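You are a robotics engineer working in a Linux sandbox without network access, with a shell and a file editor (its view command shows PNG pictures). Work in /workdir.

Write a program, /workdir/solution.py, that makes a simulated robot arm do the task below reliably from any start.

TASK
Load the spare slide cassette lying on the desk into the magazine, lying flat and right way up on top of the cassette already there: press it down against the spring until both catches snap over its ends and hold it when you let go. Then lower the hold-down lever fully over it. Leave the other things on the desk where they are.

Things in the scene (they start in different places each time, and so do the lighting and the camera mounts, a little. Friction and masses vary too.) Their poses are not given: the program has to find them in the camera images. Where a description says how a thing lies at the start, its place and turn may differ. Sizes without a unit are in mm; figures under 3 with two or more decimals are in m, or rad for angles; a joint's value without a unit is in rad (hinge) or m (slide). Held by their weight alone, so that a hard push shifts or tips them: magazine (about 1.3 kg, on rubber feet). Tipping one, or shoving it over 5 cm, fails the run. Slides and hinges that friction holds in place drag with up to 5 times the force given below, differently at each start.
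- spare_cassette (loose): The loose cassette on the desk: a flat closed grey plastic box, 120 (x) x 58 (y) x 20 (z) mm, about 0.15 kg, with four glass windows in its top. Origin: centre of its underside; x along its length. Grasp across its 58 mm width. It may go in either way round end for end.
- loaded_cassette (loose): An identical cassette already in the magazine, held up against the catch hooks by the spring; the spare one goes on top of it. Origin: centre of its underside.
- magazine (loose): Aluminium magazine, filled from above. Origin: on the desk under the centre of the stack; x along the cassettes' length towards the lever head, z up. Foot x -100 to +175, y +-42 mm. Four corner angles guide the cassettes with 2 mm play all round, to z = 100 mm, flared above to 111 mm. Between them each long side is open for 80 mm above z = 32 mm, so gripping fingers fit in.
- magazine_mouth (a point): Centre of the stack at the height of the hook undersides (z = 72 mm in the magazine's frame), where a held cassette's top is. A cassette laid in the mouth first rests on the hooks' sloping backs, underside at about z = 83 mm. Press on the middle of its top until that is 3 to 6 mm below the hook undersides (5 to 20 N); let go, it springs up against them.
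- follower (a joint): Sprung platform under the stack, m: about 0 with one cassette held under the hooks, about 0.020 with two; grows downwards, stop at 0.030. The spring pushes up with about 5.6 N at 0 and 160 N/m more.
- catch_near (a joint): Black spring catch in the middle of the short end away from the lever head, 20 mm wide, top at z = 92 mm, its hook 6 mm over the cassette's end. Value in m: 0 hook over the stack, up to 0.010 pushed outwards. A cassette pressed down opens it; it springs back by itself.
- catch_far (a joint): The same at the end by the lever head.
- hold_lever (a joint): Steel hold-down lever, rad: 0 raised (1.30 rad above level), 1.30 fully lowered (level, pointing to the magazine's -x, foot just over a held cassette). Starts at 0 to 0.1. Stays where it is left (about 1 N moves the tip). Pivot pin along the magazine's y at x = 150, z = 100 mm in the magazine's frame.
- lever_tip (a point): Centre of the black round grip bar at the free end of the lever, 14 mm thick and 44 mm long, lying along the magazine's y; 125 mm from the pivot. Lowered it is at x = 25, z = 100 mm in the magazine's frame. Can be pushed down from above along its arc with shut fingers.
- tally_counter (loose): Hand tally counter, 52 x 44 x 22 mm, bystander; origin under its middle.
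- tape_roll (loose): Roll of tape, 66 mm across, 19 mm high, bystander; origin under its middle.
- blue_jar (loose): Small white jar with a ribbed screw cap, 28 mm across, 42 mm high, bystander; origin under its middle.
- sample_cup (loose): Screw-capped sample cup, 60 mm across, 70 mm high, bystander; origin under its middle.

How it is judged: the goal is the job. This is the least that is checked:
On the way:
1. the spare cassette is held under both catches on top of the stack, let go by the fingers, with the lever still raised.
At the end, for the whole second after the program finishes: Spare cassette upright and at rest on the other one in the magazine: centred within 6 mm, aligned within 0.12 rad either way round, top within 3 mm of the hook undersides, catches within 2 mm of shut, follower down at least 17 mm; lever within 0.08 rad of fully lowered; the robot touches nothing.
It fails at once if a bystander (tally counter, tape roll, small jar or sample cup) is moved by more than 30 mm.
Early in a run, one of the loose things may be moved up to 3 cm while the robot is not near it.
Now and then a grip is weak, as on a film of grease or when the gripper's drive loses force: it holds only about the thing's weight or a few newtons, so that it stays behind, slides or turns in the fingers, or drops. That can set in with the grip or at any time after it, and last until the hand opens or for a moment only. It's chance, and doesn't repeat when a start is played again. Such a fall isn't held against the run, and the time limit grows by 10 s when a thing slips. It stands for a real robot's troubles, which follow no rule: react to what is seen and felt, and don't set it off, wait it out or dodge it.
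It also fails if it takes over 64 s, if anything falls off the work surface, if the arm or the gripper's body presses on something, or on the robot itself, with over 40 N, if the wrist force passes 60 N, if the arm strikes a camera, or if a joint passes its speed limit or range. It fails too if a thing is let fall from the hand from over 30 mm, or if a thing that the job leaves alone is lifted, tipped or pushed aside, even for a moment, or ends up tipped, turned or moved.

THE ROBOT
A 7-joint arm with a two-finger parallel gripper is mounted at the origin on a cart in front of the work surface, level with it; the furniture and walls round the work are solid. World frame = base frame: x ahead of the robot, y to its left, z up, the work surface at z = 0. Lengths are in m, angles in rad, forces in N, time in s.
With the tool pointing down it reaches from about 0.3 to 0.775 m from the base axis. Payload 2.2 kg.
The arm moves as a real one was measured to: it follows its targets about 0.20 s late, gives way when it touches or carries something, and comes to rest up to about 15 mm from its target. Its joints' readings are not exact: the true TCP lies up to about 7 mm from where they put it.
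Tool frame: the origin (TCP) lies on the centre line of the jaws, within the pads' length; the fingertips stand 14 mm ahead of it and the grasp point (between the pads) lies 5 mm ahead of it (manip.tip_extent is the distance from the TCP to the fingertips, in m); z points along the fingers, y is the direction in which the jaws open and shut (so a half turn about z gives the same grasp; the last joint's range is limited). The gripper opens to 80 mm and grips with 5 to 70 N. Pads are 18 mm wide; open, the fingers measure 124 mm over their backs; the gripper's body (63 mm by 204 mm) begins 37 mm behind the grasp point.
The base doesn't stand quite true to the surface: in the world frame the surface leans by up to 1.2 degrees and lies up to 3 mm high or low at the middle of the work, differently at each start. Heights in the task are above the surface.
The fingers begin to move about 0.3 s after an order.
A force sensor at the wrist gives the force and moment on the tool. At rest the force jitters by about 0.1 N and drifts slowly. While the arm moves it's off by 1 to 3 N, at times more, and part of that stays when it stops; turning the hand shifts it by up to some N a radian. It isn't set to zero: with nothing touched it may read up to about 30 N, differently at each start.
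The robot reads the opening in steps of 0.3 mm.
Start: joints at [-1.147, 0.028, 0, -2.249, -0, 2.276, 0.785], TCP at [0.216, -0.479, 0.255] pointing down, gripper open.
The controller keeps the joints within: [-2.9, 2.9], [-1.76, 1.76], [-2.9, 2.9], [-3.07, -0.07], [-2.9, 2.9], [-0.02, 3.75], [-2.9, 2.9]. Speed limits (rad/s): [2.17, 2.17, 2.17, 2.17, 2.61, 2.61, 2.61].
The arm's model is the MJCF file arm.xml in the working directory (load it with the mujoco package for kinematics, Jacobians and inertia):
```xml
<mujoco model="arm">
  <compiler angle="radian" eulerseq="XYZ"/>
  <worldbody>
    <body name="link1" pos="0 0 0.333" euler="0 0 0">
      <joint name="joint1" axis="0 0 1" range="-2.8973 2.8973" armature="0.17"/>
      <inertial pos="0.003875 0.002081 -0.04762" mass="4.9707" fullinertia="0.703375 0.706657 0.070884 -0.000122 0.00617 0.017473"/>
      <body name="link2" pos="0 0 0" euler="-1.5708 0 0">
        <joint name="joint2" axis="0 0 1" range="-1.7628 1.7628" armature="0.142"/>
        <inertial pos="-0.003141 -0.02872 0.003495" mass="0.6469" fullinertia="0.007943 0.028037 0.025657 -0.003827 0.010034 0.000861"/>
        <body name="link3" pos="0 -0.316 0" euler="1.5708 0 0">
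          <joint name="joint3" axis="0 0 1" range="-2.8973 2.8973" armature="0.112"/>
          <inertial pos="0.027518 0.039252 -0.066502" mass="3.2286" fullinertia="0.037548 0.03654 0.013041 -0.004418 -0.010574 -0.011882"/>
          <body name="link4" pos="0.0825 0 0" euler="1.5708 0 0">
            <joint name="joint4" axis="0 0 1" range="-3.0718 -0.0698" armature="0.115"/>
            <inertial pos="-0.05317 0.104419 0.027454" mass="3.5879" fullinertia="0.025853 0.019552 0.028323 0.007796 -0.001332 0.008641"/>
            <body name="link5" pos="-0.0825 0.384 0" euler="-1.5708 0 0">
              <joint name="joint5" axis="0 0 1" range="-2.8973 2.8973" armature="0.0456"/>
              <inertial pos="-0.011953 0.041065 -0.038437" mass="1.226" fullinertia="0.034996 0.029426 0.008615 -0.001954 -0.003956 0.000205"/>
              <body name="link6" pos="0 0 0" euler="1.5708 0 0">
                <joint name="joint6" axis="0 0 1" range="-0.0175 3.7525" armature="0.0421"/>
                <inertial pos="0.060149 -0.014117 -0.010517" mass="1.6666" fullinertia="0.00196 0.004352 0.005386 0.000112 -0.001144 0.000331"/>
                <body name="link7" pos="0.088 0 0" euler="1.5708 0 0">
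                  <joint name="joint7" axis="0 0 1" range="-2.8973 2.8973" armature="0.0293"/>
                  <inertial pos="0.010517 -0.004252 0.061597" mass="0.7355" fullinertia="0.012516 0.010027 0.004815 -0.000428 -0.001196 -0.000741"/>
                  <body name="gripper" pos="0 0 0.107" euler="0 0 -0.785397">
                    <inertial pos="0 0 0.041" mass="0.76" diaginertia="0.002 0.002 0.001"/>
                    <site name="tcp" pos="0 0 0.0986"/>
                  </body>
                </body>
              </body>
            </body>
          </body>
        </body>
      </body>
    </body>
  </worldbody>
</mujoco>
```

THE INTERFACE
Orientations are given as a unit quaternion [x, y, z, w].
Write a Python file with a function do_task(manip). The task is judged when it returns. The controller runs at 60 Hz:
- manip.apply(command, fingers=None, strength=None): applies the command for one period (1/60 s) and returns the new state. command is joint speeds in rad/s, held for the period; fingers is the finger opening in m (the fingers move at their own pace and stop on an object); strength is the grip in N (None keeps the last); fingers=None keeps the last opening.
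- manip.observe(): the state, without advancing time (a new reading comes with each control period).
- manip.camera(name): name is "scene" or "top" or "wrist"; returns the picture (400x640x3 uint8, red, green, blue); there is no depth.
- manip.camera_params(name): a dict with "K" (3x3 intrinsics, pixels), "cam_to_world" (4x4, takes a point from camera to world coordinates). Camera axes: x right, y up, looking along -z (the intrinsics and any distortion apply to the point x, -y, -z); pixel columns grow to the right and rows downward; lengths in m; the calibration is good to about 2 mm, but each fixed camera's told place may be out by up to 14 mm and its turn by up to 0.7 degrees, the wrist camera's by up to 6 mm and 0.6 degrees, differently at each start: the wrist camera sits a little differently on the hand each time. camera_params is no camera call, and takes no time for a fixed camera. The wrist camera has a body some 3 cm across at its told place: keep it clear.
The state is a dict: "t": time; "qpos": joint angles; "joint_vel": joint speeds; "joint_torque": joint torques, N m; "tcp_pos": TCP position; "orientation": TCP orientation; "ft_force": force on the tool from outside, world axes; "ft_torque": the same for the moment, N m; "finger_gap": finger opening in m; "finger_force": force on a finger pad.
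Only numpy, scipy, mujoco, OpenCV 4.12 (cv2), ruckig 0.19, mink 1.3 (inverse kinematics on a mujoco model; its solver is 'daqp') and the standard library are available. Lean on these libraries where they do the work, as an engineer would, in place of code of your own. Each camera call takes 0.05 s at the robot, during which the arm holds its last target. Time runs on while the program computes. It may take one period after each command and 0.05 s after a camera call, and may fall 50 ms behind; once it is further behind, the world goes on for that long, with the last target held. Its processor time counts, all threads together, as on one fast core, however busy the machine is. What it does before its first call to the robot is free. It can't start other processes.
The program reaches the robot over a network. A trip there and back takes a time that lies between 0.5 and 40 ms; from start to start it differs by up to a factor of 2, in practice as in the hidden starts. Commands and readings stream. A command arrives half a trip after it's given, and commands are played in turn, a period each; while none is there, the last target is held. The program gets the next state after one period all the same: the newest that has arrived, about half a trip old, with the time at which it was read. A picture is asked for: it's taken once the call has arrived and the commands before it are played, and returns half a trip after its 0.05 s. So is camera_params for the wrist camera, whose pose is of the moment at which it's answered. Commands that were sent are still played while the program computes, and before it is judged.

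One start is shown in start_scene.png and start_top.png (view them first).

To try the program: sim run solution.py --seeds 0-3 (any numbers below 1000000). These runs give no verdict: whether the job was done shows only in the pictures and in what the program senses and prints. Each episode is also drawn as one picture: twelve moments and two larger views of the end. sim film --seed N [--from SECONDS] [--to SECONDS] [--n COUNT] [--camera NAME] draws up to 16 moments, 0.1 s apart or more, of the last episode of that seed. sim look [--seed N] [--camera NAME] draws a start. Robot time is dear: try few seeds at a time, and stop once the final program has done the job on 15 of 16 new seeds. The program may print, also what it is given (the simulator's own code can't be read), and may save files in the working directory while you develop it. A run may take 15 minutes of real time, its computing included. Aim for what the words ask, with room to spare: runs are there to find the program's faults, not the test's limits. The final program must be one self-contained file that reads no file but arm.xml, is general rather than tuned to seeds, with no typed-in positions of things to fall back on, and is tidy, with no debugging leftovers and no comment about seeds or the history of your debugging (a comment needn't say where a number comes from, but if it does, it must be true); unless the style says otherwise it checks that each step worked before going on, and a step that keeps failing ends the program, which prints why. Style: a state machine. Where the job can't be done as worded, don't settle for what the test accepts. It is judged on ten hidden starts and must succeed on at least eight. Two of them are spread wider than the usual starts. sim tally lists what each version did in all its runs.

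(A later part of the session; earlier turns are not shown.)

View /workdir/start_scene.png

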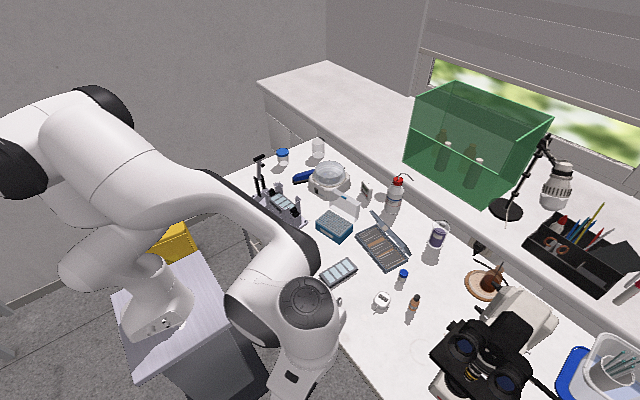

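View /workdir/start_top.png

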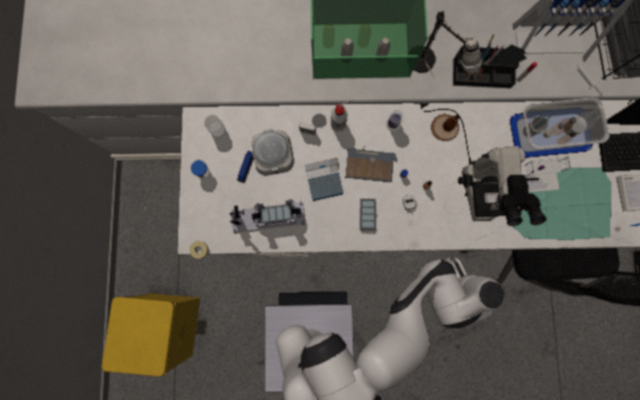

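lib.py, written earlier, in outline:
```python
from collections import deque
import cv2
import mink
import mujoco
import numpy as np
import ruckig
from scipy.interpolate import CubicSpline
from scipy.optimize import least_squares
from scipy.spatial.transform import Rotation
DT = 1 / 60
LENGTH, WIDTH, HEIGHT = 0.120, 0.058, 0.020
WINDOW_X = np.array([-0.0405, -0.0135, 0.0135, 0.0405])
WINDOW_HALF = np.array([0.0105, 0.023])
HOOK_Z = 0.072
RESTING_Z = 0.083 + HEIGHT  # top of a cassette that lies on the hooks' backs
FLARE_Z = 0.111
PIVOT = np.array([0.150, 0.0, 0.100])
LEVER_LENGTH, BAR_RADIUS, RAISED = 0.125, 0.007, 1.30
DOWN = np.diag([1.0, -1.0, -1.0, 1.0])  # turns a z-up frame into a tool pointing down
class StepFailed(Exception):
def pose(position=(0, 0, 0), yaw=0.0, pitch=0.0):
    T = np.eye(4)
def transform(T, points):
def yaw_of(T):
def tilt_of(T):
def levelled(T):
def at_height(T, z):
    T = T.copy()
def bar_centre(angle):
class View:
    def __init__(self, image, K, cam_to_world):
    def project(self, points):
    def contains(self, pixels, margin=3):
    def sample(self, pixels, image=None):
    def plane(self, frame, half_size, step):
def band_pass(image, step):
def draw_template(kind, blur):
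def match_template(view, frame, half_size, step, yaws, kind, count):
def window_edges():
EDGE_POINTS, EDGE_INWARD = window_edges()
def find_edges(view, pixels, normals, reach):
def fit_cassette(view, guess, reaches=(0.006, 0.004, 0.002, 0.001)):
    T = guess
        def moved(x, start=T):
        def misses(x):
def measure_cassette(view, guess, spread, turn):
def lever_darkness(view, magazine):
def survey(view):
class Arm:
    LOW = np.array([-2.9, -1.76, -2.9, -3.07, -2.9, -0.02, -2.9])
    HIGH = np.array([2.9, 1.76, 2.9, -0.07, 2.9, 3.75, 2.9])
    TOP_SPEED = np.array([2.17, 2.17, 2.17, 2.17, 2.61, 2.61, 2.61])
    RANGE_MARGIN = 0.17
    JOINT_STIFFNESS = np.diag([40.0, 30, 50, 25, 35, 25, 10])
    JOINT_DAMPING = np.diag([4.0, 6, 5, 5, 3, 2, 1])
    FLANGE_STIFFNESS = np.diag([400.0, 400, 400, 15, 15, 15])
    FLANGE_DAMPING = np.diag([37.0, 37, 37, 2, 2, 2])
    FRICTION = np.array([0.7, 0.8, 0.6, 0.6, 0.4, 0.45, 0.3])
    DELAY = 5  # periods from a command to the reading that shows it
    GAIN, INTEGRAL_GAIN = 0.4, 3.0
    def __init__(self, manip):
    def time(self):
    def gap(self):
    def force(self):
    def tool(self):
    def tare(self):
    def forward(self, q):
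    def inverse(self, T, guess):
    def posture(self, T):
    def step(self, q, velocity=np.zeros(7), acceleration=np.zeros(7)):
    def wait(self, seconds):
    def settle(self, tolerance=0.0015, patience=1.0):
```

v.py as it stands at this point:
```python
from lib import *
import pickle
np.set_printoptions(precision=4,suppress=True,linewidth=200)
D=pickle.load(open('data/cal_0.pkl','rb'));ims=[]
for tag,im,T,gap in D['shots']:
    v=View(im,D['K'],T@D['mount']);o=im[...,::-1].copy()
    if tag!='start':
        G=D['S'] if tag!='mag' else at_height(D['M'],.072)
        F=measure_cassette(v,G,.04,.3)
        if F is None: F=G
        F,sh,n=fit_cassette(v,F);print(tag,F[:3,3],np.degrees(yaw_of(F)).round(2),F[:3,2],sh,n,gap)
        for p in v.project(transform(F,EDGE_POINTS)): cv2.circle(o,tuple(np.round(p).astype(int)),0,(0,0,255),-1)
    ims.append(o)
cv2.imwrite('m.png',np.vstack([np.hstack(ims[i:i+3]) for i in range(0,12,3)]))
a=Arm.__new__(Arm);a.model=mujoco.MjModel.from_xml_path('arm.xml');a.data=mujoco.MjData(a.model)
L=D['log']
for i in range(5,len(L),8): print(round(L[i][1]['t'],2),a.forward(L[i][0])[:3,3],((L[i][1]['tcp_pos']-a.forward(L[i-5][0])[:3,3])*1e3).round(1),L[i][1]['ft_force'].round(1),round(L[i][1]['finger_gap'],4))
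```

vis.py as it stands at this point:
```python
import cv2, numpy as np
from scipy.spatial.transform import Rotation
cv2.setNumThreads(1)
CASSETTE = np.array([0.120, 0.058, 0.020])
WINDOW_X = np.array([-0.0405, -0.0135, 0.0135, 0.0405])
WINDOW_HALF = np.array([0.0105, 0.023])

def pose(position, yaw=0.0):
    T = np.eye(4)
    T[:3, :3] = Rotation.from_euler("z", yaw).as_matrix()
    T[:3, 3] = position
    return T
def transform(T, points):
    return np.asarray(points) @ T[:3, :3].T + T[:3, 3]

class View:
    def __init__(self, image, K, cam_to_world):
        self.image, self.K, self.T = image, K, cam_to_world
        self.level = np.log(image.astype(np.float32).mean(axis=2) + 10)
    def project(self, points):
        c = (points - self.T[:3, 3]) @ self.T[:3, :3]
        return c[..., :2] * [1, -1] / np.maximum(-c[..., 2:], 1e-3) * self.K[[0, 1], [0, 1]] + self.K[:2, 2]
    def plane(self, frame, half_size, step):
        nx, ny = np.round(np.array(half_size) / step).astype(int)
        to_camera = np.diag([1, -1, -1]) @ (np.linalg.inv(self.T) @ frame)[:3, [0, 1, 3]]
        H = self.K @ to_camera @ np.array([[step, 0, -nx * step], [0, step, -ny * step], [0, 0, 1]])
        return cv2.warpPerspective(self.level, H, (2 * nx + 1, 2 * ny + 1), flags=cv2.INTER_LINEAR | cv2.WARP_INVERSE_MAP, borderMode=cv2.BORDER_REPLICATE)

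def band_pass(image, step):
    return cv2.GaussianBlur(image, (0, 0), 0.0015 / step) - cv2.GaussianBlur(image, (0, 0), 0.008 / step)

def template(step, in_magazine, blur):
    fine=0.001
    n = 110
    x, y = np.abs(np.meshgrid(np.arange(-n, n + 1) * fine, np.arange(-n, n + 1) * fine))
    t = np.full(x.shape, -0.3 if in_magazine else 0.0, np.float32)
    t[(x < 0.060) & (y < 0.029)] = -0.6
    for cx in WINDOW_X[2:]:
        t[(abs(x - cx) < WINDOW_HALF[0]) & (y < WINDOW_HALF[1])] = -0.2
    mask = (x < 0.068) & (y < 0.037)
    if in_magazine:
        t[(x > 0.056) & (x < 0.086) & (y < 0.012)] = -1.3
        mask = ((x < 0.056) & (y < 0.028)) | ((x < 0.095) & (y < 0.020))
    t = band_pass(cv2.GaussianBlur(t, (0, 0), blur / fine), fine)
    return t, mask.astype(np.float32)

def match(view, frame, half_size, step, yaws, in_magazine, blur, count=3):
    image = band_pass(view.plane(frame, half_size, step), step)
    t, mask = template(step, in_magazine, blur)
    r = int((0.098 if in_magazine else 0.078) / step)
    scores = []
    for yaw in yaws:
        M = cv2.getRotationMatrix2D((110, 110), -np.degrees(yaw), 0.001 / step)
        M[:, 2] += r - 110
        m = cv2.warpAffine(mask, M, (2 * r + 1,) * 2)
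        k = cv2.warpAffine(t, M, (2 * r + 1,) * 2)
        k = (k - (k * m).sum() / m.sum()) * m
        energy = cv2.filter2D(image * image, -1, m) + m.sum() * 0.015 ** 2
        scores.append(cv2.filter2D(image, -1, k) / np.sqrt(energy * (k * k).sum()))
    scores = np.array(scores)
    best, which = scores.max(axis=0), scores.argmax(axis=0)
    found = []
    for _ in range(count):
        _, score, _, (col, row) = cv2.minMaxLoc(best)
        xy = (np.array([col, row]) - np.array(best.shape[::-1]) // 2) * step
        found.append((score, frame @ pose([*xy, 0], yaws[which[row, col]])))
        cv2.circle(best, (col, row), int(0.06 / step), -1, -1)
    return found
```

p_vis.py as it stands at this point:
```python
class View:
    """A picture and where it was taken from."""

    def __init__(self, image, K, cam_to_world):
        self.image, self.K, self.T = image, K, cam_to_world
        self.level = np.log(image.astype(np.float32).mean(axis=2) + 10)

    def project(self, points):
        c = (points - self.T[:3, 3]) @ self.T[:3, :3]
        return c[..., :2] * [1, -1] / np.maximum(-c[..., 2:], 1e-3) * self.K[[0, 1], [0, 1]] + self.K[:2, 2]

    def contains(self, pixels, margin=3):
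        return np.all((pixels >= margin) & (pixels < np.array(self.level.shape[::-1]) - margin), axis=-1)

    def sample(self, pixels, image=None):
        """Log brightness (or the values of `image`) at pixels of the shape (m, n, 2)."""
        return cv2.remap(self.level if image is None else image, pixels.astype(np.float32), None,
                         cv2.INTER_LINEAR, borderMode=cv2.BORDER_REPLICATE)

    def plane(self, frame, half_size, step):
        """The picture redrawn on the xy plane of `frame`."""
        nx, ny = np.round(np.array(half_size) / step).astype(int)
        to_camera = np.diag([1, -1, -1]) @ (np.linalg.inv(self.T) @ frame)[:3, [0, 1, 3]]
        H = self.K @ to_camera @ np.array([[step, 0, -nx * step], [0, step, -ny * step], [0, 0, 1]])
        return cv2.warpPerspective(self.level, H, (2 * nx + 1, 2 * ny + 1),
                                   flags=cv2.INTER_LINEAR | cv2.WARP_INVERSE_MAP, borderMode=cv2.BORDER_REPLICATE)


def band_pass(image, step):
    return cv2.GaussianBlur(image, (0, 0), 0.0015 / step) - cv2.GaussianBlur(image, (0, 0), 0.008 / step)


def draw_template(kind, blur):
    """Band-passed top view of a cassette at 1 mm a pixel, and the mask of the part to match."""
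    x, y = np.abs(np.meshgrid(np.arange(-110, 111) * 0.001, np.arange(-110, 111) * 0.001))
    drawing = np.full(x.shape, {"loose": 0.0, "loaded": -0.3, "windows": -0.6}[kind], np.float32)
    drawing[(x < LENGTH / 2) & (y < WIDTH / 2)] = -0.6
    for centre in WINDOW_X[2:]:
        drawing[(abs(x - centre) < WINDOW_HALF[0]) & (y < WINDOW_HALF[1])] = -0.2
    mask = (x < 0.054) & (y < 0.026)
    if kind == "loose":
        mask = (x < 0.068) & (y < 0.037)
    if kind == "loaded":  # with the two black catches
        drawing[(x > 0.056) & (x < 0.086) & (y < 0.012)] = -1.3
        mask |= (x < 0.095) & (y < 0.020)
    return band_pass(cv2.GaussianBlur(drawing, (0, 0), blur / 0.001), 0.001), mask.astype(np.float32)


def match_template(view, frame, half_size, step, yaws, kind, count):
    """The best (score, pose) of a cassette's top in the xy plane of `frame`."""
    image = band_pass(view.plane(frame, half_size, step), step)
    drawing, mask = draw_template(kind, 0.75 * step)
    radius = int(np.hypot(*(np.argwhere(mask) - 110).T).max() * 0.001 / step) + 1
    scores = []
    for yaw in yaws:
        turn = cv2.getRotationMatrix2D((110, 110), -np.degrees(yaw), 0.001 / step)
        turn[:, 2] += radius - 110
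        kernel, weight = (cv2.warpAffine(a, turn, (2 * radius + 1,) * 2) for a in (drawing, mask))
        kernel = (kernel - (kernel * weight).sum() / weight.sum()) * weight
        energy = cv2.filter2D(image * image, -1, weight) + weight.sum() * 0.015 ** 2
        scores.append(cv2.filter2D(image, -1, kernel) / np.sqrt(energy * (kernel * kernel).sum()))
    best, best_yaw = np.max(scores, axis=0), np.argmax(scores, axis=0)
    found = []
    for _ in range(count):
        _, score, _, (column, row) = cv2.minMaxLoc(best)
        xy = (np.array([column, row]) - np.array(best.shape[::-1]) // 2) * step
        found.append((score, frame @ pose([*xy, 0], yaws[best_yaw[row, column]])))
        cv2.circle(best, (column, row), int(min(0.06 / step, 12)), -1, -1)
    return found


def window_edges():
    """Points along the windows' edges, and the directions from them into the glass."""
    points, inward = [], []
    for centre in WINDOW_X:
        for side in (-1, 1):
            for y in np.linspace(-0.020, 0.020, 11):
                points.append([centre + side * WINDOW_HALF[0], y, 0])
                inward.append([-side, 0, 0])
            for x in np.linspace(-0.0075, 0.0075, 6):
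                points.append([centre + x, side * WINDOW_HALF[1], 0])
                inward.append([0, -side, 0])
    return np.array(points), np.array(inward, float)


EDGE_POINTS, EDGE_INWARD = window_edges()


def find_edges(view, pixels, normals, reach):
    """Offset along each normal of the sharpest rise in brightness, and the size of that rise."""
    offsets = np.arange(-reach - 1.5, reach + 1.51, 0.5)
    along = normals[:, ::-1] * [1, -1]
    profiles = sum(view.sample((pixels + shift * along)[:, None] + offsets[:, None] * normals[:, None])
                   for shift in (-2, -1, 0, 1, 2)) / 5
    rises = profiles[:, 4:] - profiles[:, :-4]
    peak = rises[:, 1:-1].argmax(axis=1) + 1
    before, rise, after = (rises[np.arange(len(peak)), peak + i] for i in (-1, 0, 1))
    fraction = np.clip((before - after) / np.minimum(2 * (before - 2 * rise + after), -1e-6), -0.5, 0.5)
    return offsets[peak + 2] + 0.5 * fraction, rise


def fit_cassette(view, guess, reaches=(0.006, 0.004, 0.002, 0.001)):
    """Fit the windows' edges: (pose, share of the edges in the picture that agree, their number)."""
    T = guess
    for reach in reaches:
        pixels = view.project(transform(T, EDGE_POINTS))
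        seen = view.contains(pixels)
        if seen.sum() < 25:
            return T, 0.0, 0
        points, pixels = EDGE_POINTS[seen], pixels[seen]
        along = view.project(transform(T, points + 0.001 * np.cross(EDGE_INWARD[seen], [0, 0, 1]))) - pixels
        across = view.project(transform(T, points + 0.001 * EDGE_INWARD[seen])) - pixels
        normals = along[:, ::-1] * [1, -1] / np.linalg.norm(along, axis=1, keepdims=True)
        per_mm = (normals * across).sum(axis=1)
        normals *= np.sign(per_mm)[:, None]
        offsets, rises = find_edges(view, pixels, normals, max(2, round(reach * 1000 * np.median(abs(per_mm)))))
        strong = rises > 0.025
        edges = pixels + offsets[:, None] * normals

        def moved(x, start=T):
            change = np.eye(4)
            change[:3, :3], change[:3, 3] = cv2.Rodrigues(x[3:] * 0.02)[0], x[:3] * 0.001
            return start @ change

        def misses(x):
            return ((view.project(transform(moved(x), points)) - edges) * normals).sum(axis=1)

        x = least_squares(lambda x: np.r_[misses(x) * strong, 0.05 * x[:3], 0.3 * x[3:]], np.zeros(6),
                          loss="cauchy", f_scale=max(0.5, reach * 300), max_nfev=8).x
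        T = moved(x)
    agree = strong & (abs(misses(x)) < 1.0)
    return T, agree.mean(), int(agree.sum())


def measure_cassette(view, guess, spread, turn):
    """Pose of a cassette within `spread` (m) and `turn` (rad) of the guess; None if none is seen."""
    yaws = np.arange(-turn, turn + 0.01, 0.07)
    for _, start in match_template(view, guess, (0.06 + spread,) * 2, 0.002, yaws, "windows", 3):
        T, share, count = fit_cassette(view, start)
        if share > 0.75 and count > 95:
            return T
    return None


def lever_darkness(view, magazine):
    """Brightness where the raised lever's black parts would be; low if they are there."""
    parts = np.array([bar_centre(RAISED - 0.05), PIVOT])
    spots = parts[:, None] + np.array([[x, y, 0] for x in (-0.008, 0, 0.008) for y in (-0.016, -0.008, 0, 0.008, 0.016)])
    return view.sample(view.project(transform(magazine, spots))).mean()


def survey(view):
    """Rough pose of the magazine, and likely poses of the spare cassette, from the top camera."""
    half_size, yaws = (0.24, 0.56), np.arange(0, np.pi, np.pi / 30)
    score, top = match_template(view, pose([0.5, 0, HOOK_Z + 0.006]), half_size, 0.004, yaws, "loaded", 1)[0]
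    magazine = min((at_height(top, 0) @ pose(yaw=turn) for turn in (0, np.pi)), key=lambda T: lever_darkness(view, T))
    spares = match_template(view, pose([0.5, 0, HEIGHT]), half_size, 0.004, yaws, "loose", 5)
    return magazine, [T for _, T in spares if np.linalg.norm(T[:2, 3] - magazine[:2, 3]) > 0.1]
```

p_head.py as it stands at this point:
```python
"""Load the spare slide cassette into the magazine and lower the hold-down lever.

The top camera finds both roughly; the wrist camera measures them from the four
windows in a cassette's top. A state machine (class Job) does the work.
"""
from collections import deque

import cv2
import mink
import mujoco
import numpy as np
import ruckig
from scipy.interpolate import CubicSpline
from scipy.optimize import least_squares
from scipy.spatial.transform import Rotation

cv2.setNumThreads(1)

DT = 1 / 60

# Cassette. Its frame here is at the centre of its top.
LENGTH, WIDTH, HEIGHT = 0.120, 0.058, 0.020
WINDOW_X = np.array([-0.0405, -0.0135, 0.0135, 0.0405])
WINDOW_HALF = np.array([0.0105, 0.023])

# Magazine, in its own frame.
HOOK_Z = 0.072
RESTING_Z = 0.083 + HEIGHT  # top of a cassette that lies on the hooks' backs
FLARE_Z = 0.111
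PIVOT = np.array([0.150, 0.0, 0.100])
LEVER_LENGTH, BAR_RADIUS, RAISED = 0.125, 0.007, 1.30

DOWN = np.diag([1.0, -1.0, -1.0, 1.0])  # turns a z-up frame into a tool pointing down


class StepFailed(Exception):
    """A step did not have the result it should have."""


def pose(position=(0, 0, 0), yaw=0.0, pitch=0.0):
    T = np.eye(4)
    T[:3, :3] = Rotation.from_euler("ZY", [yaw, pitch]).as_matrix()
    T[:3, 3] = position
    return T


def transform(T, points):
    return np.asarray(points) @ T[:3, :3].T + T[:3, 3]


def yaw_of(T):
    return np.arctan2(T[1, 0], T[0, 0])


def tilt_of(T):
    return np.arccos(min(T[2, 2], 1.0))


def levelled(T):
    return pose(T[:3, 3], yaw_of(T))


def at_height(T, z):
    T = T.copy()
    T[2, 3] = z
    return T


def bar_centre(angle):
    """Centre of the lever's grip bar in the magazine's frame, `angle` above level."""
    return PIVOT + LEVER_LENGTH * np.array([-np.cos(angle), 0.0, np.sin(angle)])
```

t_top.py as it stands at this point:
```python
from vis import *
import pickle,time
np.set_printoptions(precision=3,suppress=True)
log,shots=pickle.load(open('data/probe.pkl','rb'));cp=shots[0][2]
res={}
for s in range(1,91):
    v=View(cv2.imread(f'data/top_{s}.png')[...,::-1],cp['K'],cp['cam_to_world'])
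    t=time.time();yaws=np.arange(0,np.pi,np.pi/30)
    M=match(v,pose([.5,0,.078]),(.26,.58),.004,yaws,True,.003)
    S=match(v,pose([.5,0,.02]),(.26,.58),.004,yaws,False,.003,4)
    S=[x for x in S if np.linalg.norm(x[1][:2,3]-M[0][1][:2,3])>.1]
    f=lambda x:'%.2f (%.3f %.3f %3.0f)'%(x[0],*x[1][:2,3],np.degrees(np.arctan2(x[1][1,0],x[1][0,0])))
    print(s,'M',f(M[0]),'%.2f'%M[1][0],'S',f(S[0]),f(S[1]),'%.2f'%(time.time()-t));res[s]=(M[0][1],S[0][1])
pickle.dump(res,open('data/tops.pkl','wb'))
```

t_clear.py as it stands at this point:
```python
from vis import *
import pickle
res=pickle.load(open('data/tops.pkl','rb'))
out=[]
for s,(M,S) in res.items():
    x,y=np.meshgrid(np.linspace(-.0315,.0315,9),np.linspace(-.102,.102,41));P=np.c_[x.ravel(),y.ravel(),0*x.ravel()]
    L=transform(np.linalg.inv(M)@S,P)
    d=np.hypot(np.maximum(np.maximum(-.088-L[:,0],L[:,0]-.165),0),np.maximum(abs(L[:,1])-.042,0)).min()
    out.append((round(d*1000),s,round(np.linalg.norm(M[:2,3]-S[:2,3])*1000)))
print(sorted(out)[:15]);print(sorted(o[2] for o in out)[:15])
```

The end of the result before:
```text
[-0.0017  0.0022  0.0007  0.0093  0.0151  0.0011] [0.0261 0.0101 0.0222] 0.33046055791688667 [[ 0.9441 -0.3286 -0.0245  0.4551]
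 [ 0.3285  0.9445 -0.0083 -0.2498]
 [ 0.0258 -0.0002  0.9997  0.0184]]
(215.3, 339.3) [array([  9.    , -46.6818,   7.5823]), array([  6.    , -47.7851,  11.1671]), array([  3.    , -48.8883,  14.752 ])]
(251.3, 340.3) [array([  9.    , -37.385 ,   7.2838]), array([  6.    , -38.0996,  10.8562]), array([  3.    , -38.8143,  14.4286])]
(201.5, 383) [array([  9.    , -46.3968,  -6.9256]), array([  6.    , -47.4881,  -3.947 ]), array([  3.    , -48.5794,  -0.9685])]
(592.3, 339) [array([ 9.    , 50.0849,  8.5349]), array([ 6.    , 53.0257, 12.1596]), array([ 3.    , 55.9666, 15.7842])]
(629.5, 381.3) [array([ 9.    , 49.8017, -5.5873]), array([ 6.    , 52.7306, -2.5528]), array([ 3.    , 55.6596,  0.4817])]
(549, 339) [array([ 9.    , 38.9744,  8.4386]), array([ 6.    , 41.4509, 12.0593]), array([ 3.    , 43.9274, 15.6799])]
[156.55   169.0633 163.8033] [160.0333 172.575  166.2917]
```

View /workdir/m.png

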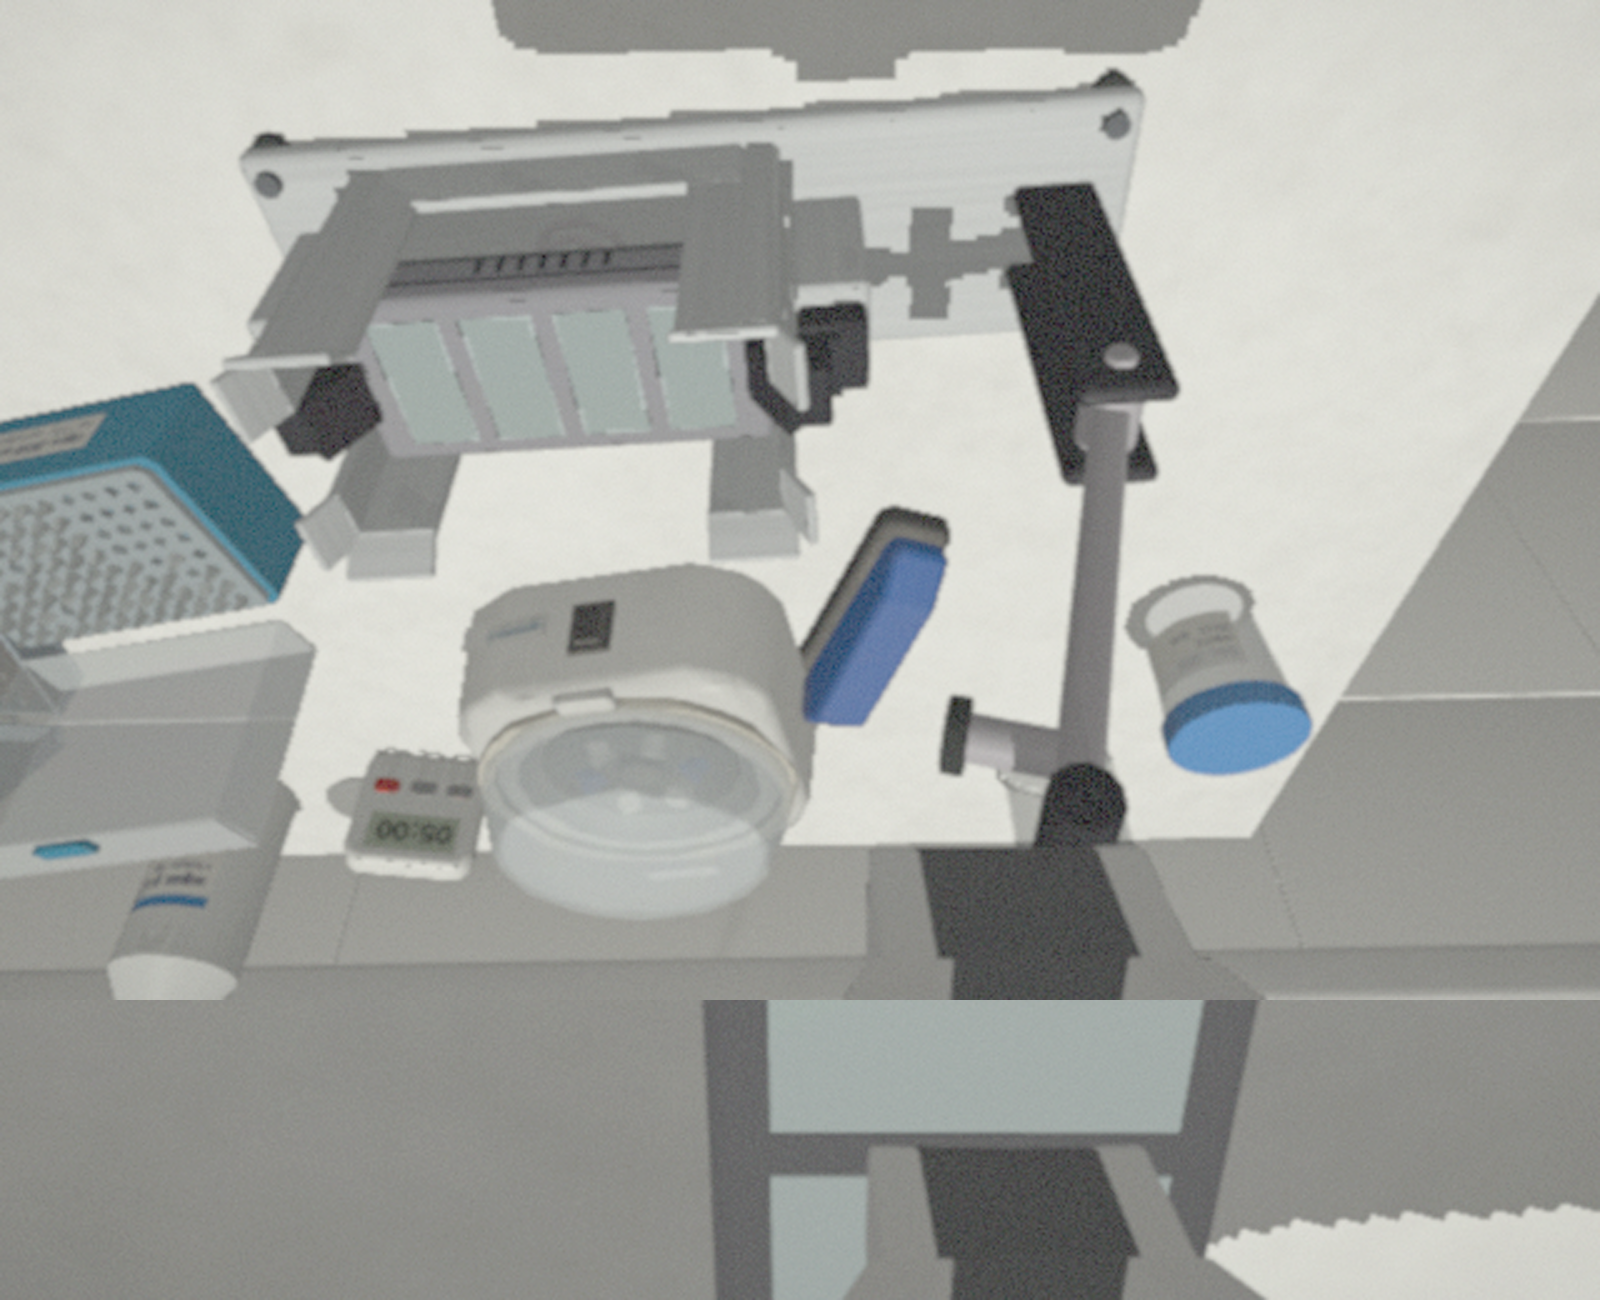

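```bash
cd /workdir; for s in $(seq 1 48); do f=$(sim look --seed $s --camera wrist | awk '{print $2}'); mv $f data/w0_$s.png; done
sed -i 's/^WINDOW_X = .*/WINDOW_X = np.array([-0.039, -0.013, 0.013, 0.039])/; s/^WINDOW_HALF = .*/WINDOW_HALF = np.array([0.0101, 0.0221])/' p_head.py; cat p_head.py p_vis.py p_arm.py > lib.py
cat > t_fing.py <<'E'
from lib import *
import pickle
np.set_printoptions(precision=2,suppress=True,linewidth=200)
D=pickle.load(open('data/cal_0.pkl','rb'));K,M=D['K'],D['mount']
def G(im):
    g=np.log(im.astype('f4').mean(2)+10);return cv2.GaussianBlur(g,(0,0),1)-cv2.GaussianBlur(g,(0,0),4)
ref=G(cv2.imread('data/w0_3.png'));sh=[];acc=[0,0]
for s in range(1,49):
    im=cv2.imread(f'data/w0_{s}.png');g=G(im);r=[]
    for k,(x0,x1) in enumerate(((196,258),(535,610))):
        m=cv2.matchTemplate(g[305:,x0-35:x1+35],ref[330:375,x0:x1],cv2.TM_CCOEFF_NORMED);_,sc,_,l=cv2.minMaxLoc(m);r+=[l[0]-35,l[1]-25,sc]
    sh.append(r)
sh=np.array(sh);print(sh.T);mean=sh.mean(0);print(mean,sh.std(0))
for s in range(1,49):
    im=cv2.imread(f'data/w0_{s}.png')
    for k in (0,1):
        d=mean[3*k:3*k+2]-sh[s-1,3*k:3*k+2];acc[k]=acc[k]+cv2.warpAffine(im,np.array([[1,0,d[0]],[0,1,d[1]]]),(640,400),borderMode=cv2.BORDER_REPLICATE).astype('f4')/48
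o=np.hstack([acc[0][320:,170:290],acc[1][320:,520:640]]);o=cv2.resize(np.clip(o*2,0,255).astype('u1'),None,fx=8,fy=8,interpolation=cv2.INTER_CUBIC);cv2.imwrite('m.png',o)
E
python t_fing.py
```

View /workdir/m.png

```text
[[-14.     4.     0.     3.     6.     5.    -7.    -8.     8.   -10.     8.    -4.    10.     6.   -22.    -5.    -7.     2.   -10.     1.    -1.     5.    -1.   -16.   -12.    -3.    14.    -8.
    2.     4.    14.    -4.     1.    -9.     8.    11.    -3.     4.    10.   -10.    -4.    -9.    -2.   -17.     0.    -1.    -2.   -13.  ]
 [  5.     8.     0.   -17.   -23.     6.    -1.     2.     0.     1.     6.    -2.     2.     7.     0.    12.    -8.    16.     0.    -1.    -7.     0.    10.   -23.     6.    13.    -9.   -17.
   13.     2.   -14.    -1.   -24.     9.     0.   -11.    -6.     8.   -11.   -10.    -7.    -1.   -16.     5.     2.   -15.   -20.   -24.  ]
 [  0.92   0.89   1.     0.88   0.91   0.98   0.95   0.93   0.94   0.94   0.87   0.92   0.94   0.9    0.81   0.95   0.88   0.94   0.89   0.86   0.95   0.88   0.96   0.91   0.93   0.93   0.85   0.93
    0.93   0.83   0.91   0.95   0.95   0.95   0.79   0.85   0.89   0.92   0.91   0.91   0.88   0.94   0.96   0.83   0.91   0.92   0.95   0.92]
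 [-20.    -7.     0.   -14.    -3.    10.    -9.   -12.     6.   -26.    -7.     1.    10.    -1.   -18.    -5.     0.     3.   -18.     0.    -1.    -8.     5.   -24.   -21.   -10.     3.   -19.
    0.   -13.    13.    -4.    -4.   -15.   -11.    -3.   -19.    -1.     5.   -28.     5.   -15.    -2.   -13.   -13.    -5.   -15.   -20.  ]
 [  5.    10.     0.   -18.   -21.     5.    -1.     6.     1.     0.     8.    -2.     4.     7.     1.    14.    -5.    18.     3.    -1.    -6.    -1.    13.   -23.     5.    15.    -8.   -15.
   11.     2.   -10.     2.   -21.    10.    -2.   -11.    -5.    10.   -12.   -11.    -4.    -1.   -13.     7.     4.   -16.   -18.   -23.  ]
 [  0.86   0.85   1.     0.89   0.94   0.95   0.93   0.93   0.96   0.71   0.83   0.96   0.97   0.96   0.95   0.94   0.96   0.97   0.84   0.9    0.95   0.89   0.89   0.9    0.74   0.9    0.94   0.9
    0.95   0.8    0.94   0.95   0.93   0.85   0.81   0.92   0.78   0.93   0.95   0.76   0.93   0.89   0.96   0.92   0.84   0.95   0.85   0.9 ]]
[-1.58 -2.81  0.91 -7.15 -1.81  0.9 ] [ 8.29 10.59  0.04  9.99 10.61  0.07]
```

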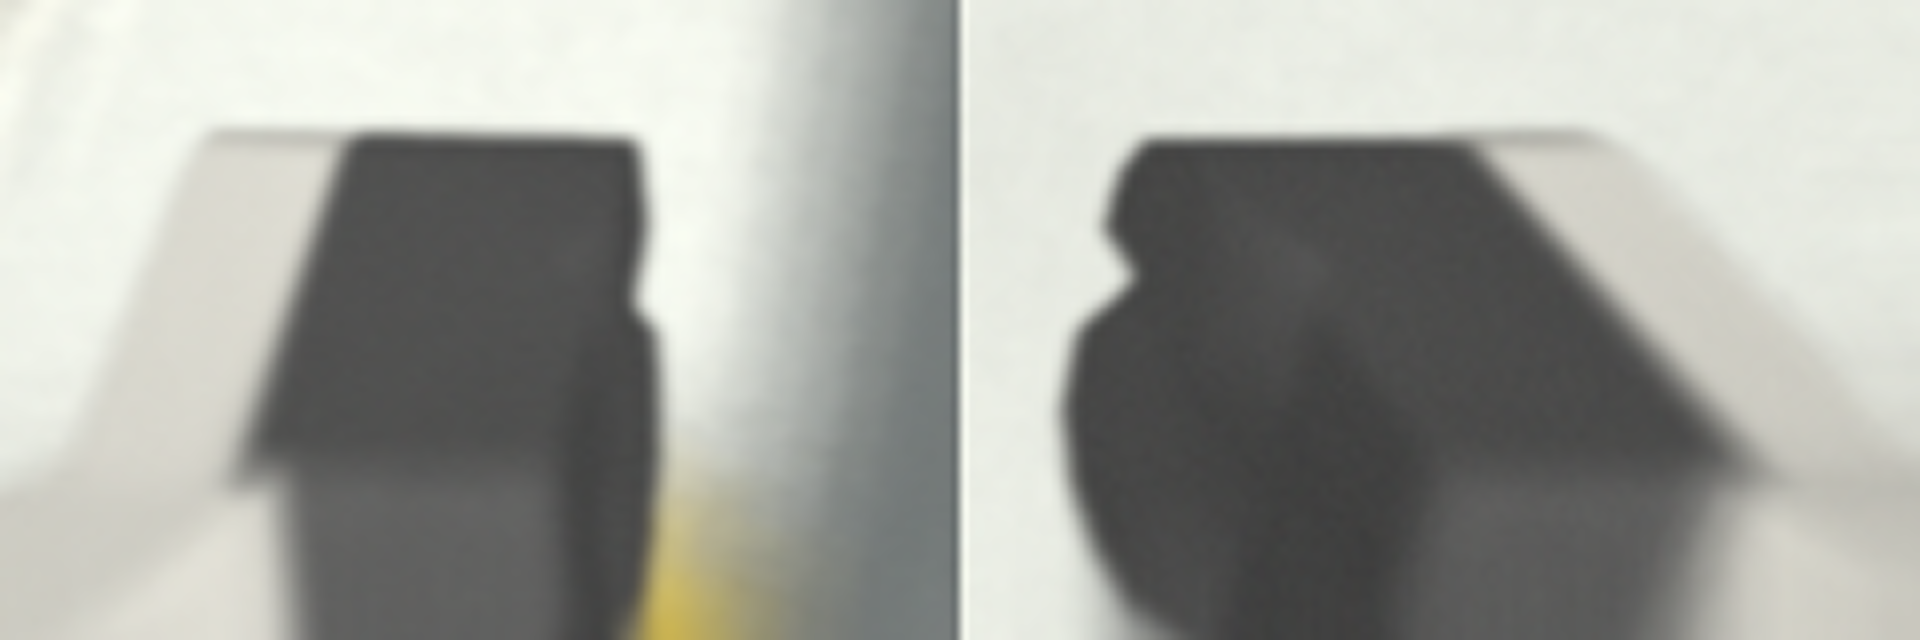

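```bash
cd /workdir; python - <<'E'
s=open('p_vis.py').read()
s=s.replace('''        self.image, self.K, self.T = image, K, cam_to_world
        self.level = np.log(image.astype(np.float32).mean(axis=2) + 10)
''','''        self.K, self.T = K, cam_to_world
        red, green, blue = cv2.split(cv2.log(image.astype(np.float32) + 10))
        self.brightness = (red + green + blue) / 3
        # The glass is brighter and greener than the grey round it; in some light only greener.
        self.glass = self.brightness + 2 * cv2.GaussianBlur(green - (red + blue) / 2, (0, 0), 0.7)
        self.blueness = blue - red
        self.clear = np.zeros(image.shape[:2], np.uint8)
        self.clear[3:-3, 3:-3] = 1
''')
a=s.index('    def contains');b=s.index('    def plane')
s=s[:a]+'''    def hide(self, frame, low, high):
        """Mark what lies behind the box from `low` to `high` in `frame` as not seen."""
        corners = self.project(transform(frame, list(product(*zip(low, high)))))
        cv2.fillConvexPoly(self.clear, cv2.convexHull(corners.astype(np.int32)), 0)

    def shows(self, pixels):
        return sample(self.clear, pixels[None])[0] > 0

'''+s[b:]
s=s.replace('cv2.warpPerspective(self.level,','cv2.warpPerspective(self.glass,')
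s=s.replace('class View:','''def sample(image, pixels):
    """The image's values at pixels of the shape (m, n, 2)."""
    return cv2.remap(image, pixels.astype(np.float32), None, cv2.INTER_LINEAR, borderMode=cv2.BORDER_REPLICATE)


class View:''')
s=s.replace('view.sample((pixels','sample(view.glass, (pixels').replace('view.contains(','view.shows(').replace('view.sample(view.project','sample(view.brightness, view.project')
a=s.index('def measure_cassette');b=s.index('def lever_darkness')
s=s[:a]+'''def measure_cassette(view, guesses, spread, turn):
    """Pose of a cassette within `spread` (m) and `turn` (rad) of a guess; None if none is seen."""
    yaws = np.arange(-turn, turn + 0.01, 0.07)
    starts = [match for guess in guesses
              for match in match_template(view, guess, (spread, spread), 0.002, yaws, "windows", 3)]
    for _, start in sorted(starts, key=lambda match: -match[0])[:4]:
        T, share, count = fit_cassette(view, start)
        if share > 0.8 and count > 85:
            return T
    return None


def correct_mount(view, gap):
    """Shift of the wrist camera from its told place, from the outline of the open fingers' dark pads.

    The view is in the tool frame. None if the pads aren't found.
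    """
    points, outward = [], []
    for side in (-1, 1):
        for y in np.linspace(0.0015, 0.008, 8):
            points.append([0.0072, side * (gap / 2 + y), 0.0094])
            outward.append([1, 0, 1])
        for z in np.linspace(-0.002, 0.008, 8):
            points.append([0.0071, side * (gap / 2 + 0.009), z])
            outward.append([0, side, 0])
        for x in (0.0, -0.006, -0.007, -0.008):
            points.append([x, side * gap / 2, 0.0132])
            outward.append([0, -side, 0])
    points, outward = np.array(points), np.array(outward)
    image = cv2.GaussianBlur(view.brightness, (0, 0), 1.0)
    best = np.zeros(3)
    for step, count in ((0.001, 9), (0.00025, 5)):
        shifts = best + step * (np.indices((2 * count + 1,) * 3).reshape(3, -1).T - count)
        inner, outer = (sample(image, view.project(points + way * step * 0.7 * outward - shifts[:, None]))
                        for way in (-1, 1))
        rise = np.clip(outer - inner, -0.2, 0.35).mean(axis=1)
        best = shifts[rise.argmax()]
    return best if rise.max() > 0.05 else None


'''+s[b:]
s=s.replace('''    return cv2.warpPerspective(self.glass''','''    return cv2.warpPerspective(self.glass''')
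s=s.replace('''    image = band_pass(view.plane(frame, half_size, step), step)
    drawing, mask = draw_template(kind, 0.75 * step)
    radius = int(np.hypot(*(np.argwhere(mask) - 110).T).max() * 0.001 / step) + 1
''','''    drawing, mask = draw_template(kind, 0.75 * step)
    radius = int(np.hypot(*(np.argwhere(mask) - 110).T).max() * 0.001 / step) + 1
    image = band_pass(view.plane(frame, np.add(half_size, radius * step), step), step)
''').replace('''    best, best_yaw = np.max''','''    scores = np.array(scores)[:, radius:-radius, radius:-radius]
    best, best_yaw = np.max''').replace('int(min(0.06 / step, 12))','9').replace('def draw_template','@cache\ndef draw_template')
a=s.index('def survey')
s=s[:a]+'''def survey(view):
    """Rough pose of the magazine, and likely poses of the spare cassette, from the top camera."""
    middle, half_size, yaws = [0.5, 0], (0.21, 0.5), np.arange(0, np.pi, np.pi / 30)

    def ranked(kind, height):
        """Matches over the arm's reach, best first; a cassette is grey, so colour counts against one."""
        def merit(match):
            tint = sample(view.blueness, view.project(transform(match[1], EDGE_POINTS))[None]).mean()
            return match[0] - max(abs(tint - np.median(view.blueness[::4, ::4])) - 0.12, 0)
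        matches = match_template(view, pose([*middle, height]), half_size, 0.004, yaws, kind, 6)
        return [match[1] for match in sorted(matches, key=merit, reverse=True)]

    stack = at_height(ranked("loaded", HOOK_Z + 0.006)[0], 0)
    magazine = min(stack, stack @ pose(yaw=np.pi), key=lambda T: lever_darkness(view, T))
    return magazine, [T for T in ranked("loose", HEIGHT) if np.linalg.norm(T[:2, 3] - magazine[:2, 3]) > 0.1]


'''
open('p_vis.py','w').write(s)
s=open('p_head.py').read()
s=s.replace('from collections import deque','from collections import Counter, deque\nfrom functools import cache\nfrom itertools import product')
open('p_head.py','w').write(s)
E
cat p_head.py p_vis.py p_arm.py > lib.py
cat > t2.py <<'E'
from lib import *
import pickle,time
np.set_printoptions(precision=1,suppress=True,linewidth=200)
D=pickle.load(open('data/cal_0.pkl','rb'));K,M=D['K'],D['mount'];r=[]
for s in range(1,49):
    t=time.time();v=View(cv2.imread(f'data/w0_{s}.png')[...,::-1],K,M);d=correct_mount(v,.0806);r.append(d*1e3)
    M2=M.copy();M2[:3,3]+=d;v.T=M2;p=v.project(np.array([[.0072,-.0493,.0094],[.0072,.0493,.0094]]))
    print(s,d*1e3,(p-[[214.7,339.2],[590.7,339.1]]).ravel(),round(time.time()-t,3))
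print(np.mean(r,0),np.std(r,0))
cp=pickle.load(open('data/probe.pkl','rb'))[1][0][2];old=pickle.load(open('data/tops.pkl','rb'))
for s in range(1,91):
    t=time.time();v=View(cv2.imread(f'data/top_{s}.png')[...,::-1],cp['K'],cp['cam_to_world']);Mg,S=survey(v)
    a,b=np.linalg.norm(Mg[:2,3]-old[s][0][:2,3]),np.linalg.norm(S[0][:2,3]-old[s][1][:2,3])
    dk=lever_darkness(v,Mg@pose(yaw=np.pi))-lever_darkness(v,Mg)
    if a>.007 or b>.007 or Mg[1,0]<0 or dk<.6: print('diff',s,a,b,Mg[1,0],dk)
print(time.time()-t)
E
python t2.py
```

```text
1 [1.8 3.8 0.8] [-15.    5.  -20.4   5.2] 0.062
2 [ 4.2 -1.  -0.5] [ 4.7  9.1 -7.7  9.3] 0.053
3 [-1.  -0.5  2.3] [-1.2  0.6  1.7  0.9] 0.048
4 [-1.2 -0.5 -4.8] [  4.4 -17.6 -13.8 -17.3] 0.047
5 [-4.  -1.5 -3. ] [  5.9 -21.7  -3.8 -21.4] 0.047
6 [-0.8 -2.3  3.8] [ 4.4  5.4 11.8  5.7] 0.046
7 [-0.8  1.5  1.2] [-7.9 -1.2 -8.5 -1. ] 0.046
8 [1.  2.  1.2] [ -9.1   4.1 -12.1   4.3] 0.044
9 [-0.2 -2.8  1.2] [8.5 0.3 7.1 0.5] 0.047
10 [ 3.5  3.3 -3. ] [ -9.    0.5 -27.8   0.8] 0.044
11 [ 4.5 -1.8 -1.8] [ 8.5  6.6 -7.9  6.8] 0.045
12 [-2.5  0.   3.3] [-4.6 -1.3  3.6 -1.1] 0.044
13 [-0.2 -3.   2.5] [ 8.4  3.6 11.1  3.8] 0.047
14 [ 2.3 -1.8  1. ] [5.7 7.2 0.3 7.4] 0.047
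15 [-2.   5.   3.3] [-23.9   0.2 -16.3   0.5] 0.047
16 [2.3 0.8 3.3] [-5.7 13.2 -3.9 13.5] 0.044
17 [-4.  1.  3.] [-8.8 -6.7  0.6 -6.5] 0.045
18 [ 2.8 -1.   4. ] [ 0.5 16.8  4.1 17. ] 0.044
19 [ 1.8  3.  -0.8] [-10.7   1.1 -20.8   1.4] 0.046
20 [-1.  -0.8  1.5] [ 0.4 -1.3  0.9 -1.1] 0.045
21 [-2.5 -0.2  1.2] [-1.8 -6.6 -0.2 -6.3] 0.046
22 [ 2.  -1.  -1.8] [ 5.  -0.7 -8.4 -0.4] 0.043
23 [ 0.5 -0.8  4.5] [-1.7 11.3  6.6 11.6] 0.046
24 [-4.5  4.  -2.8] [-15.  -22.6 -23.3 -22.4] 0.046
25 [2.5 3.3 0. ] [-12.1   5.3 -20.8   5.5] 0.047
26 [4.2 1.  1.8] [ -4.6  15.1 -10.2  15.3] 0.045
27 [-0.5 -3.5 -1.8] [13.4 -8.1  3.1 -7.8] 0.045
28 [-2.3  2.5 -2.8] [ -8.6 -15.8 -19.7 -15.5] 0.044
29 [ 2.3 -1.   2.8] [ 1.4 11.8  1.6 12.1] 0.046
30 [ 3.8 -0.8 -2.8] [  5.4   1.9 -13.1   2.1] 0.045
31 [-3.3 -4.2  0. ] [ 14.2 -12.1  12.8 -11.8] 0.046
32 [-0.8  0.5  1.8] [-4.5  0.1 -3.6  0.3] 0.045
33 [-5.  -0.5 -2.3] [  1.2 -23.   -4.9 -22.7] 0.048
34 [3.3 2.3 1. ] [ -9.   10.1 -15.6  10.4] 0.044
35 [ 3.8 -1.8 -4. ] [  9.9  -1.2 -12.1  -1. ] 0.045
36 [ 0.  -2.8 -3.8] [ 12.3 -11.5  -4.6 -11.3] 0.046
37 [ 2.   1.5 -3.5] [ -2.7  -5.  -21.3  -4.8] 0.044
38 [ 2.3 -1.2  1.8] [3.2 9.1 0.2 9.4] 0.045
39 [-2.8 -3.  -0.5] [ 10.  -11.8   6.4 -11.5] 0.047
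40 [ 1.   3.5 -4.8] [ -9.3 -11.  -30.2 -10.7] 0.045
41 [-4.2  0.   3.8] [-5.7 -5.5  6.6 -5.3] 0.043
42 [0.2 2.3 0.5] [ -9.7  -0.1 -14.    0.1] 0.045
43 [-4.5  0.   0.5] [ -2.9 -14.7  -1.  -14.4] 0.045
44 [-0.5  3.8  4. ] [-19.1   6.9 -11.2   7.1] 0.045
45 [ 3.   0.2 -1.5] [  0.5   2.9 -13.4   3.1] 0.043
46 [-4.   0.  -0.5] [ -1.8 -15.6  -3.8 -15.4] 0.045
47 [-2.3  1.  -4. ] [ -2.  -18.8 -16.8 -18.5] 0.048
48 [-4.8  3.5 -2.8] [-13.2 -23.4 -21.2 -23.1] 0.045
[-0.1  0.2  0.1] [2.8 2.2 2.6]
diff 2 0.0 0.0 0.9781476007338056 0.47322702
diff 20 0.0 0.0 1.0 0.5787263
diff 23 0.0 0.0 0.9510565162951536 0.025831223
diff 70 0.0 0.0 0.9781476007338056 0.40548992
diff 71 0.0 0.0 1.0 0.48895025
diff 73 0.0 0.0 0.9510565162951536 0.5529008
diff 81 0.0 0.0 0.9945218953682733 0.49803972
diff 90 0.0 0.0 0.9945218953682734 0.3719964
0.3379340171813965
```

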